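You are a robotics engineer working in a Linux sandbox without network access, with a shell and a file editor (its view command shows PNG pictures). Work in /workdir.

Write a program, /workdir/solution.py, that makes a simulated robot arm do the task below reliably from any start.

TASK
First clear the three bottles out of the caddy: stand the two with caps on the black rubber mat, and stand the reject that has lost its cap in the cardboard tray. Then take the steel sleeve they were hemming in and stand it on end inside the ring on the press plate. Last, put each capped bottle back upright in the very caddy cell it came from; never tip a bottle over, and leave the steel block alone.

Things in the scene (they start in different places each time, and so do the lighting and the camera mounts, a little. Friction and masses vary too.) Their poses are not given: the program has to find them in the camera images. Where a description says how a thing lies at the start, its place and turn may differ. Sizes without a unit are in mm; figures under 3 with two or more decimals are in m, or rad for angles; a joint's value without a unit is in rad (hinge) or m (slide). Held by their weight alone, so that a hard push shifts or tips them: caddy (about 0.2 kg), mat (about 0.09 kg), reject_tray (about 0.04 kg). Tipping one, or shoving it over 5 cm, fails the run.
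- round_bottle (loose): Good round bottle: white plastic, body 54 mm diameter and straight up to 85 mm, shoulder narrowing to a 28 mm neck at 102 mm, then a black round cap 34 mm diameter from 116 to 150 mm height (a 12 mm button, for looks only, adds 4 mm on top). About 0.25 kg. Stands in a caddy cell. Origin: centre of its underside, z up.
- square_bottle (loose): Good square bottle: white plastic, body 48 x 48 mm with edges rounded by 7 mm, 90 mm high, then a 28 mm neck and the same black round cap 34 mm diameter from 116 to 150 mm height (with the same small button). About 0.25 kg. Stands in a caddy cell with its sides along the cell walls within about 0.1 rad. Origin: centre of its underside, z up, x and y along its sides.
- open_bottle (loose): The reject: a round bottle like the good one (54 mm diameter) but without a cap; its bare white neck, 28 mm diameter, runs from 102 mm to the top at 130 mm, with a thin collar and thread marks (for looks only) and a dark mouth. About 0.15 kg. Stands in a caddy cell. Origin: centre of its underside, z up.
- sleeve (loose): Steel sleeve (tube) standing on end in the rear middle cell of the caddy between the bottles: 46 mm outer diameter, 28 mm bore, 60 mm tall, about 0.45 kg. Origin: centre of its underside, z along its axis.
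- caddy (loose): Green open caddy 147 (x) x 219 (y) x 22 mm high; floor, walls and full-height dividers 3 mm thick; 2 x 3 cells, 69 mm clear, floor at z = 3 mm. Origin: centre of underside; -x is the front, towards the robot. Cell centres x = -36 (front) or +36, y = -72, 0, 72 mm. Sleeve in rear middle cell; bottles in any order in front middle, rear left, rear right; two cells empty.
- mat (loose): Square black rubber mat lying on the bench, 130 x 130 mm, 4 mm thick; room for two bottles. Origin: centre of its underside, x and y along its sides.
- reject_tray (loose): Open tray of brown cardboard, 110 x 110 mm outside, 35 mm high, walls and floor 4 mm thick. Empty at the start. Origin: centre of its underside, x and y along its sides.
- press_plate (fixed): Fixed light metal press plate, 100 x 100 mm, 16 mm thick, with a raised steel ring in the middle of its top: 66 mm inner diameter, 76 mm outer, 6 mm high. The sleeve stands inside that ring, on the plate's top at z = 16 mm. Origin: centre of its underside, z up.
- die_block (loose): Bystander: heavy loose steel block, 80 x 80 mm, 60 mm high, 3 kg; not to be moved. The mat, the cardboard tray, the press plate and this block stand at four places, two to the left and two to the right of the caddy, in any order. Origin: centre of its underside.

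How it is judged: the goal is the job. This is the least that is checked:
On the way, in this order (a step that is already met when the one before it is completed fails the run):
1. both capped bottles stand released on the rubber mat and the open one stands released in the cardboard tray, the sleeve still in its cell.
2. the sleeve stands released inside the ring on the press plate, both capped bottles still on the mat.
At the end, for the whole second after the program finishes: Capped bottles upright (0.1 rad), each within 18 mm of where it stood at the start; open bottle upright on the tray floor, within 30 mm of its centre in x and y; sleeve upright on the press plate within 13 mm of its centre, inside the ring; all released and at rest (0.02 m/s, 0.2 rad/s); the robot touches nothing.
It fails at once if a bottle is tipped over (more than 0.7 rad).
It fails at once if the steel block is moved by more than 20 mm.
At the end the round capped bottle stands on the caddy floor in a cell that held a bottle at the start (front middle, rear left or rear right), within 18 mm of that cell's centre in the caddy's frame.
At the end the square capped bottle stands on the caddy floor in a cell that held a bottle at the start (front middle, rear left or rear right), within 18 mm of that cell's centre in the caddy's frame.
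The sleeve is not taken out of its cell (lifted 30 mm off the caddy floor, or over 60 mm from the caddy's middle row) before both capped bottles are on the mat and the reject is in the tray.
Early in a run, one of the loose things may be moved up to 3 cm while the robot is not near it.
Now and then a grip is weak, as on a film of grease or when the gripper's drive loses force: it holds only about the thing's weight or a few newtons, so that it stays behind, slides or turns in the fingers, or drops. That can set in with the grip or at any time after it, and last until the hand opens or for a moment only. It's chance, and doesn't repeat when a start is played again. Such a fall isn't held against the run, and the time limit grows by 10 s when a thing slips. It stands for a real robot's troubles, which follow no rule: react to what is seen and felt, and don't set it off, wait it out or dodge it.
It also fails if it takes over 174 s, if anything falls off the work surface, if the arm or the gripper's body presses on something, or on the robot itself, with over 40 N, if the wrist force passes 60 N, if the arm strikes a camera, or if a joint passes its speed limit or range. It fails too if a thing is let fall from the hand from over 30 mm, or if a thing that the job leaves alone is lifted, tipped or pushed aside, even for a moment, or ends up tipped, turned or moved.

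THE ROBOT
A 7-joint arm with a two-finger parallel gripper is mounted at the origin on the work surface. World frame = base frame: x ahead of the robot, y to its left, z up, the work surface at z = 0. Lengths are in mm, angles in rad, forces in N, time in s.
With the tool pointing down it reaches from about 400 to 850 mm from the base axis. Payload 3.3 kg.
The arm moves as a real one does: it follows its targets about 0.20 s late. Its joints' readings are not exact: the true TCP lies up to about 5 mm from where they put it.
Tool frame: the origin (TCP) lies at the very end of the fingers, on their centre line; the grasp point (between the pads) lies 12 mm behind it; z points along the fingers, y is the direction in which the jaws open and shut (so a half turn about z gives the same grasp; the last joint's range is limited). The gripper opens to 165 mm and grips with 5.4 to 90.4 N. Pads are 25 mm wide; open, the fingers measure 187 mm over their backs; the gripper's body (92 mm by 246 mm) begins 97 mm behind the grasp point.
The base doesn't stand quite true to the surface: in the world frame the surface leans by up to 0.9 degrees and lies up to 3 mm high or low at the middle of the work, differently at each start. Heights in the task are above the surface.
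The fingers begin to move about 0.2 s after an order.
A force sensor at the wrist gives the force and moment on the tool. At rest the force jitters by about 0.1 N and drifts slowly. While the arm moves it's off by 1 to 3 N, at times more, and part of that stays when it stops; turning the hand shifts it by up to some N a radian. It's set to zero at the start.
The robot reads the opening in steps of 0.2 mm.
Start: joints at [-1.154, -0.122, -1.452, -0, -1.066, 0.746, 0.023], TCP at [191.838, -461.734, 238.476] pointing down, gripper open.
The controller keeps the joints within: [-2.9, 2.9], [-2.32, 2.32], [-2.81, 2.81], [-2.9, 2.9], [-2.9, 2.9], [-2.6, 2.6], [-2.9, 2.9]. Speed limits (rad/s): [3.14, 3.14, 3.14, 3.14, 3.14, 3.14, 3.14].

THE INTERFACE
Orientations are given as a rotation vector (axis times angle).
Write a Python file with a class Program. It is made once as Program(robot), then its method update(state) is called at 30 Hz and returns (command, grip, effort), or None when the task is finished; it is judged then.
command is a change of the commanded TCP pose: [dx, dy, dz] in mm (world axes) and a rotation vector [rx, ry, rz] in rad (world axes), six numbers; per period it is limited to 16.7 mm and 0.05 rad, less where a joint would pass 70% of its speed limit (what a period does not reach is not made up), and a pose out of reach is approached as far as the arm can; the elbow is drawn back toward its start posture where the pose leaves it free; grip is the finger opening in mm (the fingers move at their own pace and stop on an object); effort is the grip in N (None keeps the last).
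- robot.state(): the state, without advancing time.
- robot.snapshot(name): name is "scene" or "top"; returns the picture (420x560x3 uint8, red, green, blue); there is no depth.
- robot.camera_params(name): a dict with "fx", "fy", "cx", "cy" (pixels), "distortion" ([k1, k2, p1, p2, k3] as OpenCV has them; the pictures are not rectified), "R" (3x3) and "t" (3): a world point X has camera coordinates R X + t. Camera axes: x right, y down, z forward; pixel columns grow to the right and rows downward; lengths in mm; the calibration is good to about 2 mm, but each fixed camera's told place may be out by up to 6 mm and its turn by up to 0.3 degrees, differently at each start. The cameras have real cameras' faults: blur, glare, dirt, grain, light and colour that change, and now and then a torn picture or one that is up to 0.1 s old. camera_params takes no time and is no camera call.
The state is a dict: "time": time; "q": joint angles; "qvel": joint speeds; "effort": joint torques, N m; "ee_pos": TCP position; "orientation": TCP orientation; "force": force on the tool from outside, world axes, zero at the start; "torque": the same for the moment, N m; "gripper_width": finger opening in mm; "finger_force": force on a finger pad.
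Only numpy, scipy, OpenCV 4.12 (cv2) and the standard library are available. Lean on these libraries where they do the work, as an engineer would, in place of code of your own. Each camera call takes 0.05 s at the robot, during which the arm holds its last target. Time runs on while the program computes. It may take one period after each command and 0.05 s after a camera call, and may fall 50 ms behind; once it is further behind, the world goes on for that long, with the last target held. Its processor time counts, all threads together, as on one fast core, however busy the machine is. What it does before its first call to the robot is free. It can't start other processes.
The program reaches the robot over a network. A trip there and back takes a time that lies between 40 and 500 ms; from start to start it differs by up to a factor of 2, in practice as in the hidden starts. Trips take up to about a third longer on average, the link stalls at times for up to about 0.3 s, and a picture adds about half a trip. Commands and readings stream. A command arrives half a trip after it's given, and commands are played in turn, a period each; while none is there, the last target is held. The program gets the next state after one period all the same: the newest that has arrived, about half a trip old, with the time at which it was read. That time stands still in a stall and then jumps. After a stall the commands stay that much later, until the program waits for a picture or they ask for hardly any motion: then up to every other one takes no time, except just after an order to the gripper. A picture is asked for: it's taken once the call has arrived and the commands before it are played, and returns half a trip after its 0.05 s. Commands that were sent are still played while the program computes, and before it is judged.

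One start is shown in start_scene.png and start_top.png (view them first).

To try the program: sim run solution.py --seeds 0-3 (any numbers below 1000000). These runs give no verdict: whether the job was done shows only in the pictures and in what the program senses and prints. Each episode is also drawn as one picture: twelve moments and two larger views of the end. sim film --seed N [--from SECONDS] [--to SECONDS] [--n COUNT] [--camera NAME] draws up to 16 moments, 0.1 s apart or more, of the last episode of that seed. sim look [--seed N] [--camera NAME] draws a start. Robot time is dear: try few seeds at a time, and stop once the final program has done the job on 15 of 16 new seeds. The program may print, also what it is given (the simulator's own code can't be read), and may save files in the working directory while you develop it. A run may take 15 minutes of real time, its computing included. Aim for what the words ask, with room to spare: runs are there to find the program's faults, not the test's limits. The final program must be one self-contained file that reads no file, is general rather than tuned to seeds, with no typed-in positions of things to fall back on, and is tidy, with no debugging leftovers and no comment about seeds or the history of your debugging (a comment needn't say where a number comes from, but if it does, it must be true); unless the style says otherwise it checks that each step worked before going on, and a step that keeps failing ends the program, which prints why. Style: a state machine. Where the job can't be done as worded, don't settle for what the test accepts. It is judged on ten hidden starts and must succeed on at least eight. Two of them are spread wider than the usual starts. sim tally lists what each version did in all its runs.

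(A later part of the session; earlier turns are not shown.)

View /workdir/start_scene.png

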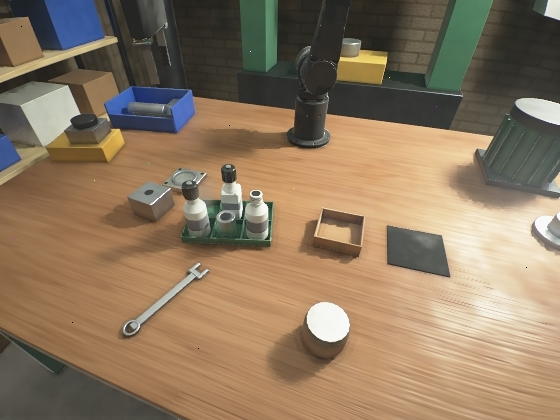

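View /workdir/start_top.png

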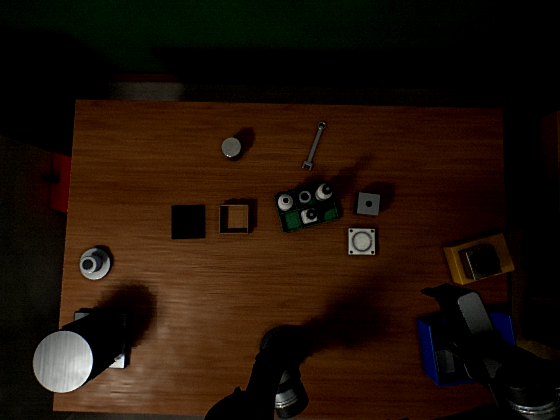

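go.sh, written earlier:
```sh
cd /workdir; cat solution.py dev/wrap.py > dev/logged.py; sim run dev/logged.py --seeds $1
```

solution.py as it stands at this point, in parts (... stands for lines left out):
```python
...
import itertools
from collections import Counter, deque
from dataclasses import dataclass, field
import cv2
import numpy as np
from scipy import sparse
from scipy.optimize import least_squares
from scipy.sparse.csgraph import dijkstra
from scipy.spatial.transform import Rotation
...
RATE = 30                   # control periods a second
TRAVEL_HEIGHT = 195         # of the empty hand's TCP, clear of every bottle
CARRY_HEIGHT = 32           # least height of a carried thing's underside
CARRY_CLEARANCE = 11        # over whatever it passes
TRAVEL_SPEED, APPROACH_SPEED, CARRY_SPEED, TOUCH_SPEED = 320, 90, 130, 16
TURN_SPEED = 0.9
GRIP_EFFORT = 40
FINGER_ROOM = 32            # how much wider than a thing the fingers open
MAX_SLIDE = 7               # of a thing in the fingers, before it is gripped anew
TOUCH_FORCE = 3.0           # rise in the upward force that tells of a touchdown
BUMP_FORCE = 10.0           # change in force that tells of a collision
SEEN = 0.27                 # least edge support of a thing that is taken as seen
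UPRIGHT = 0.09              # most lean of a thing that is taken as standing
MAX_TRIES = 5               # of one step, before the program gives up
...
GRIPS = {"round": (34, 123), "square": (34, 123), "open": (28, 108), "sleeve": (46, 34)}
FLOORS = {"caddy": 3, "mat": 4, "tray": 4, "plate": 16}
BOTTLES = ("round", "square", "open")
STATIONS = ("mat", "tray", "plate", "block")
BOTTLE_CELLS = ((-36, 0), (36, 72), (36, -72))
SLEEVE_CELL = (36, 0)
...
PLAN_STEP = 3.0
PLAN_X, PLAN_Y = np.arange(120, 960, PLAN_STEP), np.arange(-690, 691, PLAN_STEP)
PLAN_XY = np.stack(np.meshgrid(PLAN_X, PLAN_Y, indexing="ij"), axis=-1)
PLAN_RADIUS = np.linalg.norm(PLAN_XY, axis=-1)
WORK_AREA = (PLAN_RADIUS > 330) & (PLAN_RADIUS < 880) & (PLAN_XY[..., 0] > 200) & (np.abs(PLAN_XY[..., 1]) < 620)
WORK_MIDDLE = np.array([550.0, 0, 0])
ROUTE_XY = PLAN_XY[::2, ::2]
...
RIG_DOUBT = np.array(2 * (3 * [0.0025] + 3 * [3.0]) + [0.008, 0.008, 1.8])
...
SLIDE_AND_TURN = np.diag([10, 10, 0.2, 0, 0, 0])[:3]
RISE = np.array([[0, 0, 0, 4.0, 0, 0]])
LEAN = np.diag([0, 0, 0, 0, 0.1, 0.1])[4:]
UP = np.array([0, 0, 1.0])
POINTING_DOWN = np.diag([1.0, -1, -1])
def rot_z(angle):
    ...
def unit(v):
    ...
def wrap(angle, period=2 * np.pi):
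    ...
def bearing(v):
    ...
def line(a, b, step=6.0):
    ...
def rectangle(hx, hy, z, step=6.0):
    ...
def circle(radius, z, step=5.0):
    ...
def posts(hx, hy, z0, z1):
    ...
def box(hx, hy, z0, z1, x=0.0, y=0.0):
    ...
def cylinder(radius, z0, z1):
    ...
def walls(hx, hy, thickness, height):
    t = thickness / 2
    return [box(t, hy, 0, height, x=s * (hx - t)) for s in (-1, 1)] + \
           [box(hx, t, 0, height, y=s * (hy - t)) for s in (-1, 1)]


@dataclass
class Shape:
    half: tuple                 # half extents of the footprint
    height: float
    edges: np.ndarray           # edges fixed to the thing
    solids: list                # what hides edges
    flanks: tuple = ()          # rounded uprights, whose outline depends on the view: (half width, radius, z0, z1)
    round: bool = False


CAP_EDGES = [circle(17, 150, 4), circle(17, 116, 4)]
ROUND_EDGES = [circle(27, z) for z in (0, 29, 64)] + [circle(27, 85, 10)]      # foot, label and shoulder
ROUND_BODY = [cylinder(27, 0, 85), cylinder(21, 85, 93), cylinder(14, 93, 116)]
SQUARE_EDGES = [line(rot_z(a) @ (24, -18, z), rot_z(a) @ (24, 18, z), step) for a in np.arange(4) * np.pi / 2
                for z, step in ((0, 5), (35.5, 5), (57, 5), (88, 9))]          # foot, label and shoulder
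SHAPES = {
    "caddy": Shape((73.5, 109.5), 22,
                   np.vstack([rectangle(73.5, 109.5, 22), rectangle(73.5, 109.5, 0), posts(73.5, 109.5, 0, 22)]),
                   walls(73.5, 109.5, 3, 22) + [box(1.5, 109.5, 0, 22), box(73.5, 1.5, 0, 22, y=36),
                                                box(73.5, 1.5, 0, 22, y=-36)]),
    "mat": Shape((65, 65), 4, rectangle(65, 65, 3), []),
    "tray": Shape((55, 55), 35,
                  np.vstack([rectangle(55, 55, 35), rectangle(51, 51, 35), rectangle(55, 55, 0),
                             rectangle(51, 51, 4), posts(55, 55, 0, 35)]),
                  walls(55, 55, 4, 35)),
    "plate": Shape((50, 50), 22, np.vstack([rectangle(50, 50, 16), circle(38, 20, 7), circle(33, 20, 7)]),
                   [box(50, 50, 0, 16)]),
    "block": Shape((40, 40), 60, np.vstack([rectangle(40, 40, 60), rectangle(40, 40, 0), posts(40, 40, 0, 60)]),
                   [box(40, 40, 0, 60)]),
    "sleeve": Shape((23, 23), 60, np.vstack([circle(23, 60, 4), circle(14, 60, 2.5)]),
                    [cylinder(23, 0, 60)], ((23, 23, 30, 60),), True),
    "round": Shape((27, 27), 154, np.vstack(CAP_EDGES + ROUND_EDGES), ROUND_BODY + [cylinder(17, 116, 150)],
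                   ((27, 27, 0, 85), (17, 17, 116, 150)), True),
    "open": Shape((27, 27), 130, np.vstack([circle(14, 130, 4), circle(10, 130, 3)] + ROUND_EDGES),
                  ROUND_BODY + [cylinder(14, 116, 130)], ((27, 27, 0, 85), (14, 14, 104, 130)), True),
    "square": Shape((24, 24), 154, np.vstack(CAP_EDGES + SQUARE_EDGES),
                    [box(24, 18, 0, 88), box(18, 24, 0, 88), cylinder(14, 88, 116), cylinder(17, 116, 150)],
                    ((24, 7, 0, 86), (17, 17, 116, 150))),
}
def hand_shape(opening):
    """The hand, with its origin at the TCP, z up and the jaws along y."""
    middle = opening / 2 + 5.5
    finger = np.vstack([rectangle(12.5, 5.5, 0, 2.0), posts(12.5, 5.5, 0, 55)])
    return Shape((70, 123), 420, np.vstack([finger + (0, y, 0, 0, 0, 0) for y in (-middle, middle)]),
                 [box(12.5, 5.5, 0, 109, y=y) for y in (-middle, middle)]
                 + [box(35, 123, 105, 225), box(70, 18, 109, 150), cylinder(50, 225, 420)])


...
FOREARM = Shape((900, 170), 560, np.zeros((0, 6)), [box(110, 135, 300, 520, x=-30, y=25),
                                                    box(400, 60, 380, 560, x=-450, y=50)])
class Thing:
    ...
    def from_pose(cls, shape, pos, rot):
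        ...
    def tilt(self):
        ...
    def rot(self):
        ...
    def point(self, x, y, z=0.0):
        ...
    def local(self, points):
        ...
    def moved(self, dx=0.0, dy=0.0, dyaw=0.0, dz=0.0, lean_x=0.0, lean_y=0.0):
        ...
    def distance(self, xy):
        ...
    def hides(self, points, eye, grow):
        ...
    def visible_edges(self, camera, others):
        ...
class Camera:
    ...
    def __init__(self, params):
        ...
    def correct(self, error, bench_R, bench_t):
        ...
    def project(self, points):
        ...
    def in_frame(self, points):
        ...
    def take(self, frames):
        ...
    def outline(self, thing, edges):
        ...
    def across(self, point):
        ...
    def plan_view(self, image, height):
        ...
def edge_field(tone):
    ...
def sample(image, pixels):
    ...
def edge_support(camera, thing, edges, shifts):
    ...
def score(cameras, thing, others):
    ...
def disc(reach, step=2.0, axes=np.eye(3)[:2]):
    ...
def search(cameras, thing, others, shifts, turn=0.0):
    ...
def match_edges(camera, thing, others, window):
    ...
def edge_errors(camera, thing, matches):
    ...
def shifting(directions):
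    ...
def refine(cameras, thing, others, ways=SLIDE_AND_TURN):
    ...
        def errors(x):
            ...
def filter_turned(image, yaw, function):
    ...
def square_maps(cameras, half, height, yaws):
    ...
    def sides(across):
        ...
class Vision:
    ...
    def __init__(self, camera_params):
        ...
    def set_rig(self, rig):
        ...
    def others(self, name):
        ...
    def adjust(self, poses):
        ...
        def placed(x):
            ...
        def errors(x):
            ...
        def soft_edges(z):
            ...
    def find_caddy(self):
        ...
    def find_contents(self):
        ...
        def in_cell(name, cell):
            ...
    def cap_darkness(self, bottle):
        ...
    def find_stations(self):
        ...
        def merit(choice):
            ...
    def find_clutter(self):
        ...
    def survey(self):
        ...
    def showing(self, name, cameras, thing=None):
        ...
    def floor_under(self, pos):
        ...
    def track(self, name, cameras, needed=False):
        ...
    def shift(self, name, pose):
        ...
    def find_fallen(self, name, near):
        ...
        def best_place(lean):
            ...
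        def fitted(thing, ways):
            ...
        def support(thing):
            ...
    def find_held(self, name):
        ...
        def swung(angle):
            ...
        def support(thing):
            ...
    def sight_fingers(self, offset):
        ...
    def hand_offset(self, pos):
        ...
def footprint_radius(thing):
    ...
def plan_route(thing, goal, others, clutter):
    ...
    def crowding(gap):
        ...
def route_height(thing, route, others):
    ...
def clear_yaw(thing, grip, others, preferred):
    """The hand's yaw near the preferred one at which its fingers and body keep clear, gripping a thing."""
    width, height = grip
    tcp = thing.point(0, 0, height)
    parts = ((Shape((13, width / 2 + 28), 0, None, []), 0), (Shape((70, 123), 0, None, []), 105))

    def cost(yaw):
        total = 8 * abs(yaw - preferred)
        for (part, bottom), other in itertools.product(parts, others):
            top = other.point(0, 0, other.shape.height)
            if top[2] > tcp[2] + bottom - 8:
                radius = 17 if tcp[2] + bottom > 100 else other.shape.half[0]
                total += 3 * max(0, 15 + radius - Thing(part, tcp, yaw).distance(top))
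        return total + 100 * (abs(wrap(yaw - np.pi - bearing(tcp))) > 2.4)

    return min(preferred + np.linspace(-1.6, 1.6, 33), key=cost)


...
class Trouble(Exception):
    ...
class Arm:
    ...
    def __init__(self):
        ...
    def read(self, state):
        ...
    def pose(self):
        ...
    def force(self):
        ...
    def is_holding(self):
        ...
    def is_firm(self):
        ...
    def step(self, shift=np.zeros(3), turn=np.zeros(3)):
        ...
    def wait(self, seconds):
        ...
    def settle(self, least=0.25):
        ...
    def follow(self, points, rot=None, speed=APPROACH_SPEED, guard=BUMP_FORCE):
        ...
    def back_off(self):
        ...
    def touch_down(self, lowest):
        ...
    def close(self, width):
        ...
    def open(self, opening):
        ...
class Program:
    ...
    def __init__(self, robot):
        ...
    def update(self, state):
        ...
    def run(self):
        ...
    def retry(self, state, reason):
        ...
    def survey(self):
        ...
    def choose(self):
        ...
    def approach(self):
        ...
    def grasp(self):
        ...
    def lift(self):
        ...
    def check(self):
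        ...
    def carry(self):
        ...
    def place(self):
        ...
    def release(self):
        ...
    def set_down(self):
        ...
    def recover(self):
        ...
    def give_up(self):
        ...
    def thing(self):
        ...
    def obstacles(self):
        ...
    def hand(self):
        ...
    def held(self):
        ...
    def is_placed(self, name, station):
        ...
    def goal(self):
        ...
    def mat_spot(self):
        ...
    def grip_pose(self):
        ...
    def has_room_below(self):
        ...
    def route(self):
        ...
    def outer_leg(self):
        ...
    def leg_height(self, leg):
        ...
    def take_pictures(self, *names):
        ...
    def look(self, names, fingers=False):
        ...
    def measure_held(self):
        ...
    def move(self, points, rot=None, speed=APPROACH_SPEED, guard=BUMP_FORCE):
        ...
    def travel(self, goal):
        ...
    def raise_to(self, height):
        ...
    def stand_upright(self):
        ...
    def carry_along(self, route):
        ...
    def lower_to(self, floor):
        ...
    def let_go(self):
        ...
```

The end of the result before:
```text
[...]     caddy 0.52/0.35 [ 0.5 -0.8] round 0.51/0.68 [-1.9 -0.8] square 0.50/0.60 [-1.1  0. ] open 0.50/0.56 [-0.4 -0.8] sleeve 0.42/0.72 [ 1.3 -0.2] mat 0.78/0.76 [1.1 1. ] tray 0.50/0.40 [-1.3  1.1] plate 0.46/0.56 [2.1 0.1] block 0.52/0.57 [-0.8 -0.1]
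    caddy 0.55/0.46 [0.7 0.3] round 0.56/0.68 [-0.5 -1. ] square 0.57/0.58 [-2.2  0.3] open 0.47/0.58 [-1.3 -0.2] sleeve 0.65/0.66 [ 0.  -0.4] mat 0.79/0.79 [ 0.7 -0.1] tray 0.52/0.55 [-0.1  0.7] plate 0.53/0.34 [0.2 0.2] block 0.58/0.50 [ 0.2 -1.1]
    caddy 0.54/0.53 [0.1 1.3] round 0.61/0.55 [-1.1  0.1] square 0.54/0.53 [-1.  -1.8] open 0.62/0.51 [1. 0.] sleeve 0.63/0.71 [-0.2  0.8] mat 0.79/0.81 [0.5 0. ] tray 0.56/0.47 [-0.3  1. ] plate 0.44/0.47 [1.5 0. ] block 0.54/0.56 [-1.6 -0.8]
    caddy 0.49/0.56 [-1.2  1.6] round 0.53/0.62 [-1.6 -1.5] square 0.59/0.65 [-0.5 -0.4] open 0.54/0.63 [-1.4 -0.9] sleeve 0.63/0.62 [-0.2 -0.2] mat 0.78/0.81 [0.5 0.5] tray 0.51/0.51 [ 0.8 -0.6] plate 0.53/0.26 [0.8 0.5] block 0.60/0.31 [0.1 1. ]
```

```bash
cd /workdir; python3 dev/rv.py 2/'sl|rele:op' 0/'re..:op' 1/carr:sq 3/carr:sl
```

View /workdir/dev/z.png

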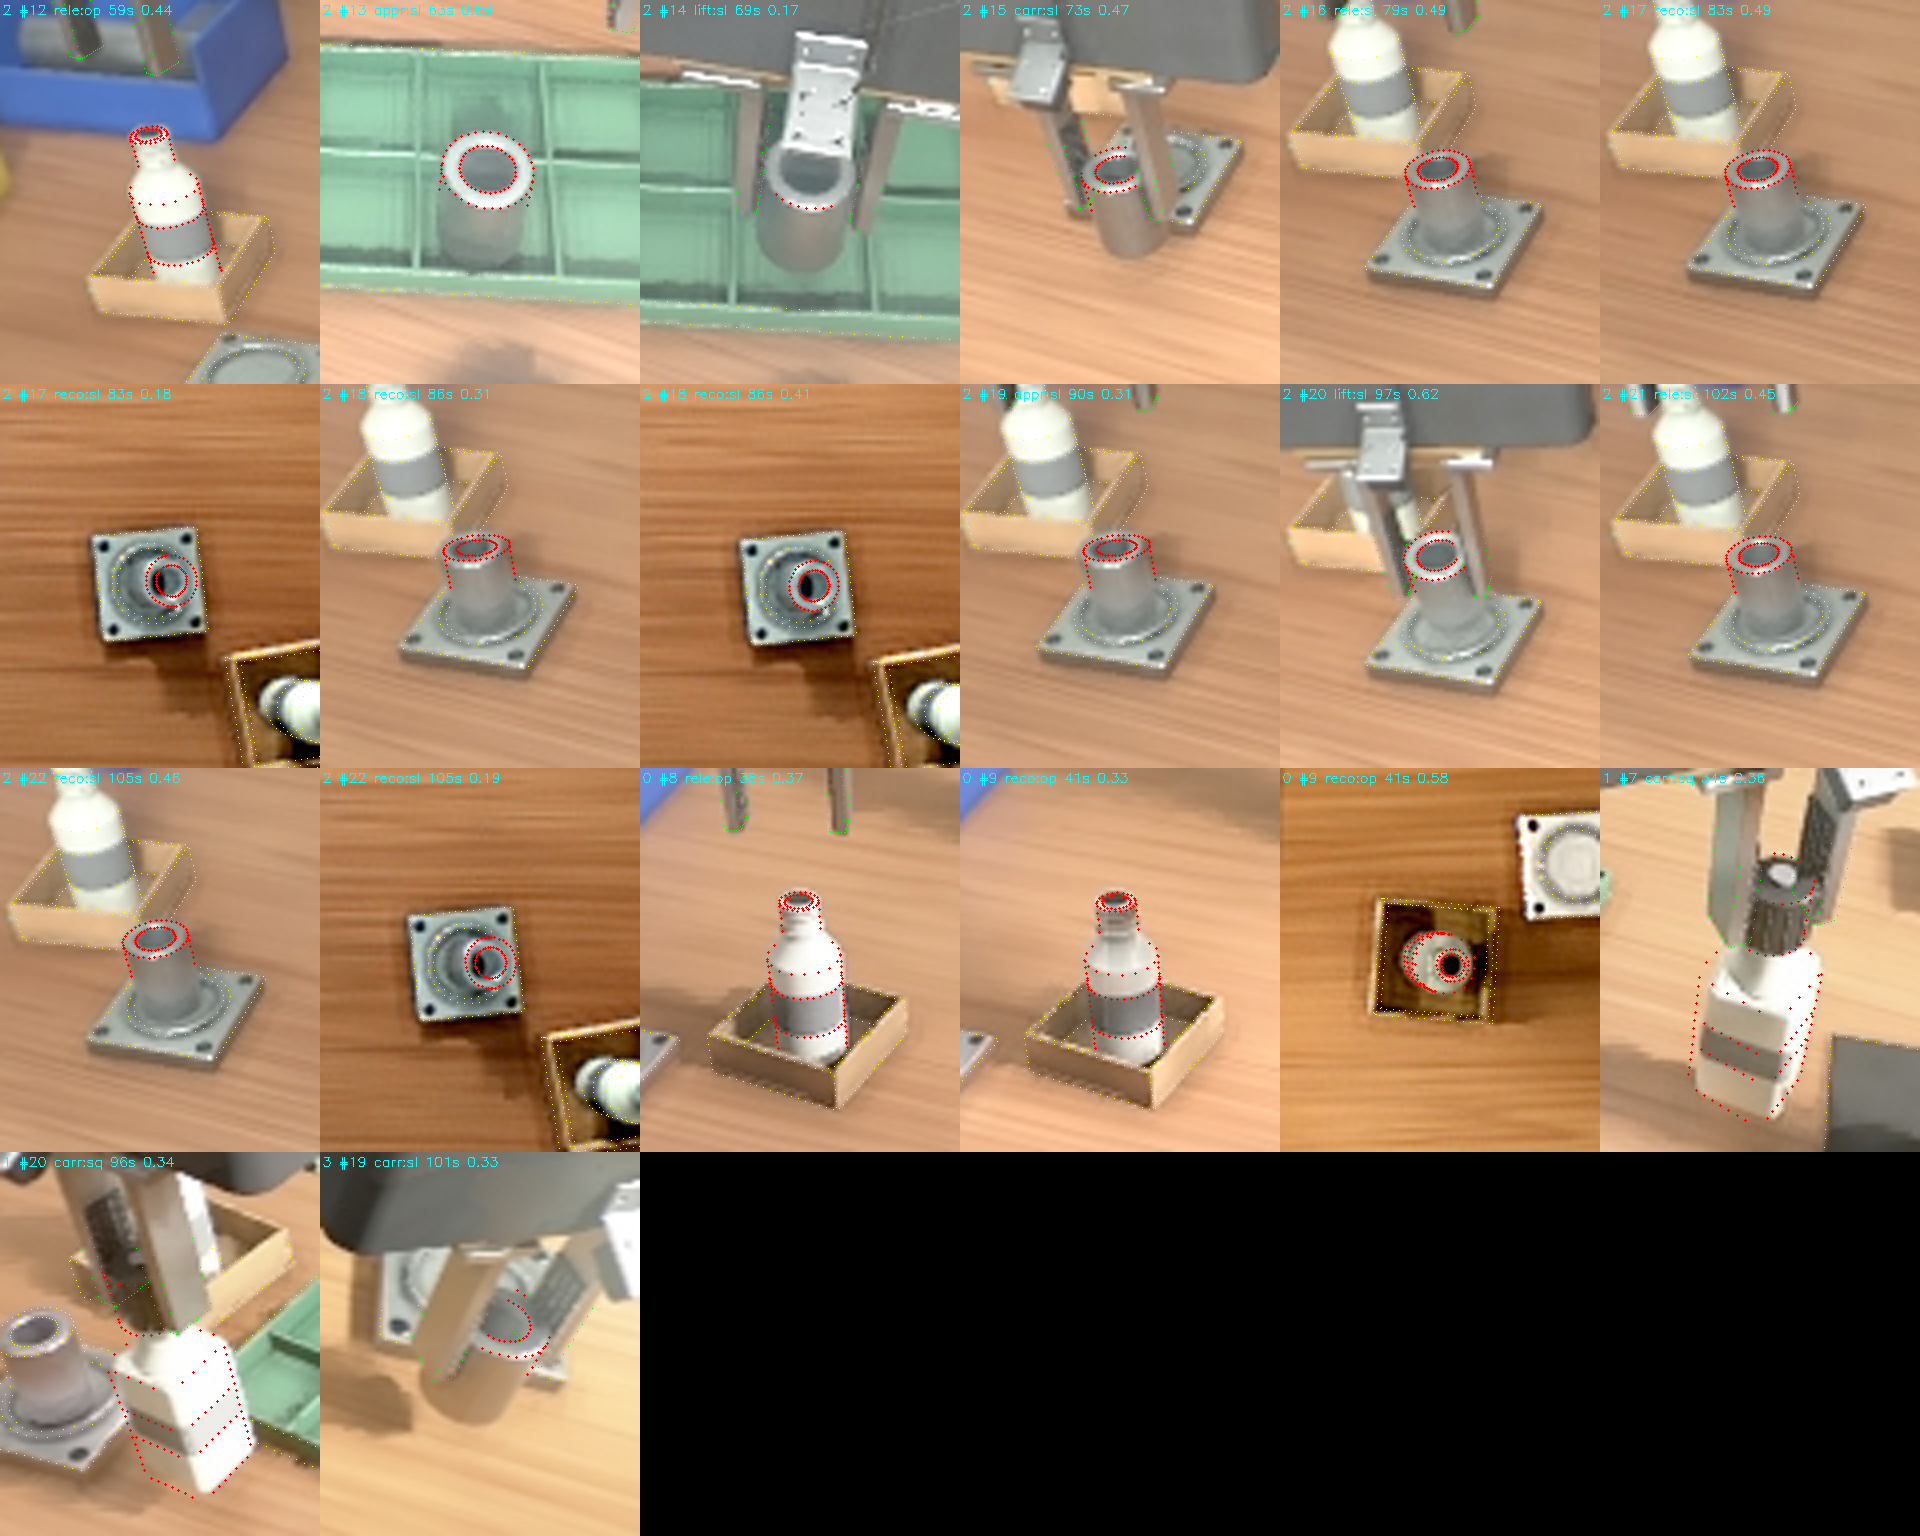

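```bash
cd /workdir; python3 - <<'E'
s=open('solution.py').read()
def rep(a,b):
    global s
    assert a in s,a
    s=s.replace(a,b)
rep('[circle(23, 60, 4), circle(14, 60, 2.5)]','[circle(23, 60, 4), circle(14, 60, 2.5), circle(23, 0, 4)]')
rep('((23, 23, 30, 60),)','((23, 23, 20, 60),)')
rep('box(35, 123, 105, 225), box(70, 18, 109, 150)','box(30, 123, 109, 225), box(46, 20, 109, 150)')
rep('Shape((70, 123), 420','Shape((50, 123), 420')
rep('Shape((70, 123), 0','Shape((50, 123), 0')
open('solution.py','w').write(s)
E
sh dev/go.sh 4-7
```

```text
seed 4: stopped at 10.74 s: the program stopped with an error, or used up its computing time (10.74 s, 1.38 s of it while the program computed)
  peaks (forces smoothed over 0.04 s; joint_speed as a share of its limit): {'wrist_N': 3.86, 'joint_speed': 0.2}
  printed:
    Traceback (most recent call last):
      File "/workdir/dev/logged.py", line 1271, in update
        try: r=_P.update(s,st)
               ~~~~~~~~~^^^^^^
      File "/workdir/dev/logged.py", line 898, in update
        command = next(self.commands, None)
      File "/workdir/dev/logged.py", line 905, in run
        state = yield from state()
                ^^^^^^^^^^^^^^^^^^
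      File "/workdir/dev/logged.py", line 1226, in g
        r=yield from f()
          ^^^^^^^^^^^^^^
      File "/workdir/dev/logged.py", line 983, in check
        self.measure_held()
        ~~~~~~~~~~~~~~~~~^^
      File "/workdir/dev/logged.py", line 1151, in measure_held
        self.vision.find_held(self.name)
        ~~~~~~~~~~~~~~~~~~~~~^^^^^^^^^^^
      File "/workdir/dev/logged.py", line 1239, in f2
        s.ev.append('held(%s t%.2f s%.2f)'%(b.pos-a.pos,b.tilt,score([s.vision.cameras['scene']],b,s.vision.others(name)))); return r
                                                                                                                                    ^
    NameError: name 'r' is not defined
    first [-1.3 -1.4  2.3]
    log 4
seed 5: stopped at 10.74 s: the program stopped with an error, or used up its computing time (10.74 s, 1.12 s of it while the program computed)
  peaks (forces smoothed over 0.04 s; joint_speed as a share of its limit): {'wrist_N': 3.04, 'joint_speed': 0.2}
  printed:
    Traceback (most recent call last):
      File "/workdir/dev/logged.py", line 1271, in update
        try: r=_P.update(s,st)
               ~~~~~~~~~^^^^^^
      File "/workdir/dev/logged.py", line 898, in update
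        command = next(self.commands, None)
      File "/workdir/dev/logged.py", line 905, in run
        state = yield from state()
                ^^^^^^^^^^^^^^^^^^
      File "/workdir/dev/logged.py", line 1226, in g
        r=yield from f()
          ^^^^^^^^^^^^^^
      File "/workdir/dev/logged.py", line 983, in check
        self.measure_held()
        ~~~~~~~~~~~~~~~~~^^
      File "/workdir/dev/logged.py", line 1151, in measure_held
        self.vision.find_held(self.name)
        ~~~~~~~~~~~~~~~~~~~~~^^^^^^^^^^^
      File "/workdir/dev/logged.py", line 1239, in f2
        s.ev.append('held(%s t%.2f s%.2f)'%(b.pos-a.pos,b.tilt,score([s.vision.cameras['scene']],b,s.vision.others(name)))); return r
                                                                                                                                    ^
    NameError: name 'r' is not defined
    first [-1.4 -3.4  2.6]
    log 7
seed 6: stopped at 9.61 s: the program stopped with an error, or used up its computing time (9.61 s, 0.79 s of it while the program computed)
  peaks (forces smoothed over 0.04 s; joint_speed as a share of its limit): {'wrist_N': 2.34, 'joint_speed': 0.18}
  printed:
    Traceback (most recent call last):
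      File "/workdir/dev/logged.py", line 1271, in update
        try: r=_P.update(s,st)
               ~~~~~~~~~^^^^^^
      File "/workdir/dev/logged.py", line 898, in update
        command = next(self.commands, None)
      File "/workdir/dev/logged.py", line 905, in run
        state = yield from state()
                ^^^^^^^^^^^^^^^^^^
      File "/workdir/dev/logged.py", line 1226, in g
        r=yield from f()
          ^^^^^^^^^^^^^^
      File "/workdir/dev/logged.py", line 983, in check
        self.measure_held()
        ~~~~~~~~~~~~~~~~~^^
      File "/workdir/dev/logged.py", line 1151, in measure_held
        self.vision.find_held(self.name)
        ~~~~~~~~~~~~~~~~~~~~~^^^^^^^^^^^
      File "/workdir/dev/logged.py", line 1239, in f2
        s.ev.append('held(%s t%.2f s%.2f)'%(b.pos-a.pos,b.tilt,score([s.vision.cameras['scene']],b,s.vision.others(name)))); return r
                                                                                                                                    ^
    NameError: name 'r' is not defined
    SAG 32 (8.15, 33.758077033020015, 'lift:op') (9.175, 33.75678226100092, 'lift:op') 33.6524500560148
    first [-2.  -3.   5.7]
    log 6
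seed 7: stopped at 9.87 s: the program stopped with an error, or used up its computing time (9.87 s, 1.29 s of it while the program computed)
  peaks (forces smoothed over 0.04 s; joint_speed as a share of its limit): {'wrist_N': 3.51, 'joint_speed': 0.2}
  printed:
    Traceback (most recent call last):
      File "/workdir/dev/logged.py", line 1271, in update
        try: r=_P.update(s,st)
               ~~~~~~~~~^^^^^^
      File "/workdir/dev/logged.py", line 898, in update
        command = next(self.commands, None)
      File "/workdir/dev/logged.py", line 905, in run
        state = yield from state()
                ^^^^^^^^^^^^^^^^^^
      File "/workdir/dev/logged.py", line 1226, in g
        r=yield from f()
          ^^^^^^^^^^^^^^
      File "/workdir/dev/logged.py", line 983, in check
        self.measure_held()
        ~~~~~~~~~~~~~~~~~^^
      File "/workdir/dev/logged.py", line 1151, in measure_held
        self.vision.find_held(self.name)
        ~~~~~~~~~~~~~~~~~~~~~^^^^^^^^^^^
      File "/workdir/dev/logged.py", line 1239, in f2
        s.ev.append('held(%s t%.2f s%.2f)'%(b.pos-a.pos,b.tilt,score([s.vision.cameras['scene']],b,s.vision.others(name)))); return r
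                                                                                                                                    ^
    NameError: name 'r' is not defined
    first [-1.7  0.4  2.5]
    log 5
seed 4 drawn, picture: /workdir/pics/film_22_4.png
seed 5 drawn, picture: /workdir/pics/film_22_5.png
seed 6 drawn, picture: /workdir/pics/film_22_6.png
seed 7 drawn, picture: /workdir/pics/film_22_7.png
4 run
```

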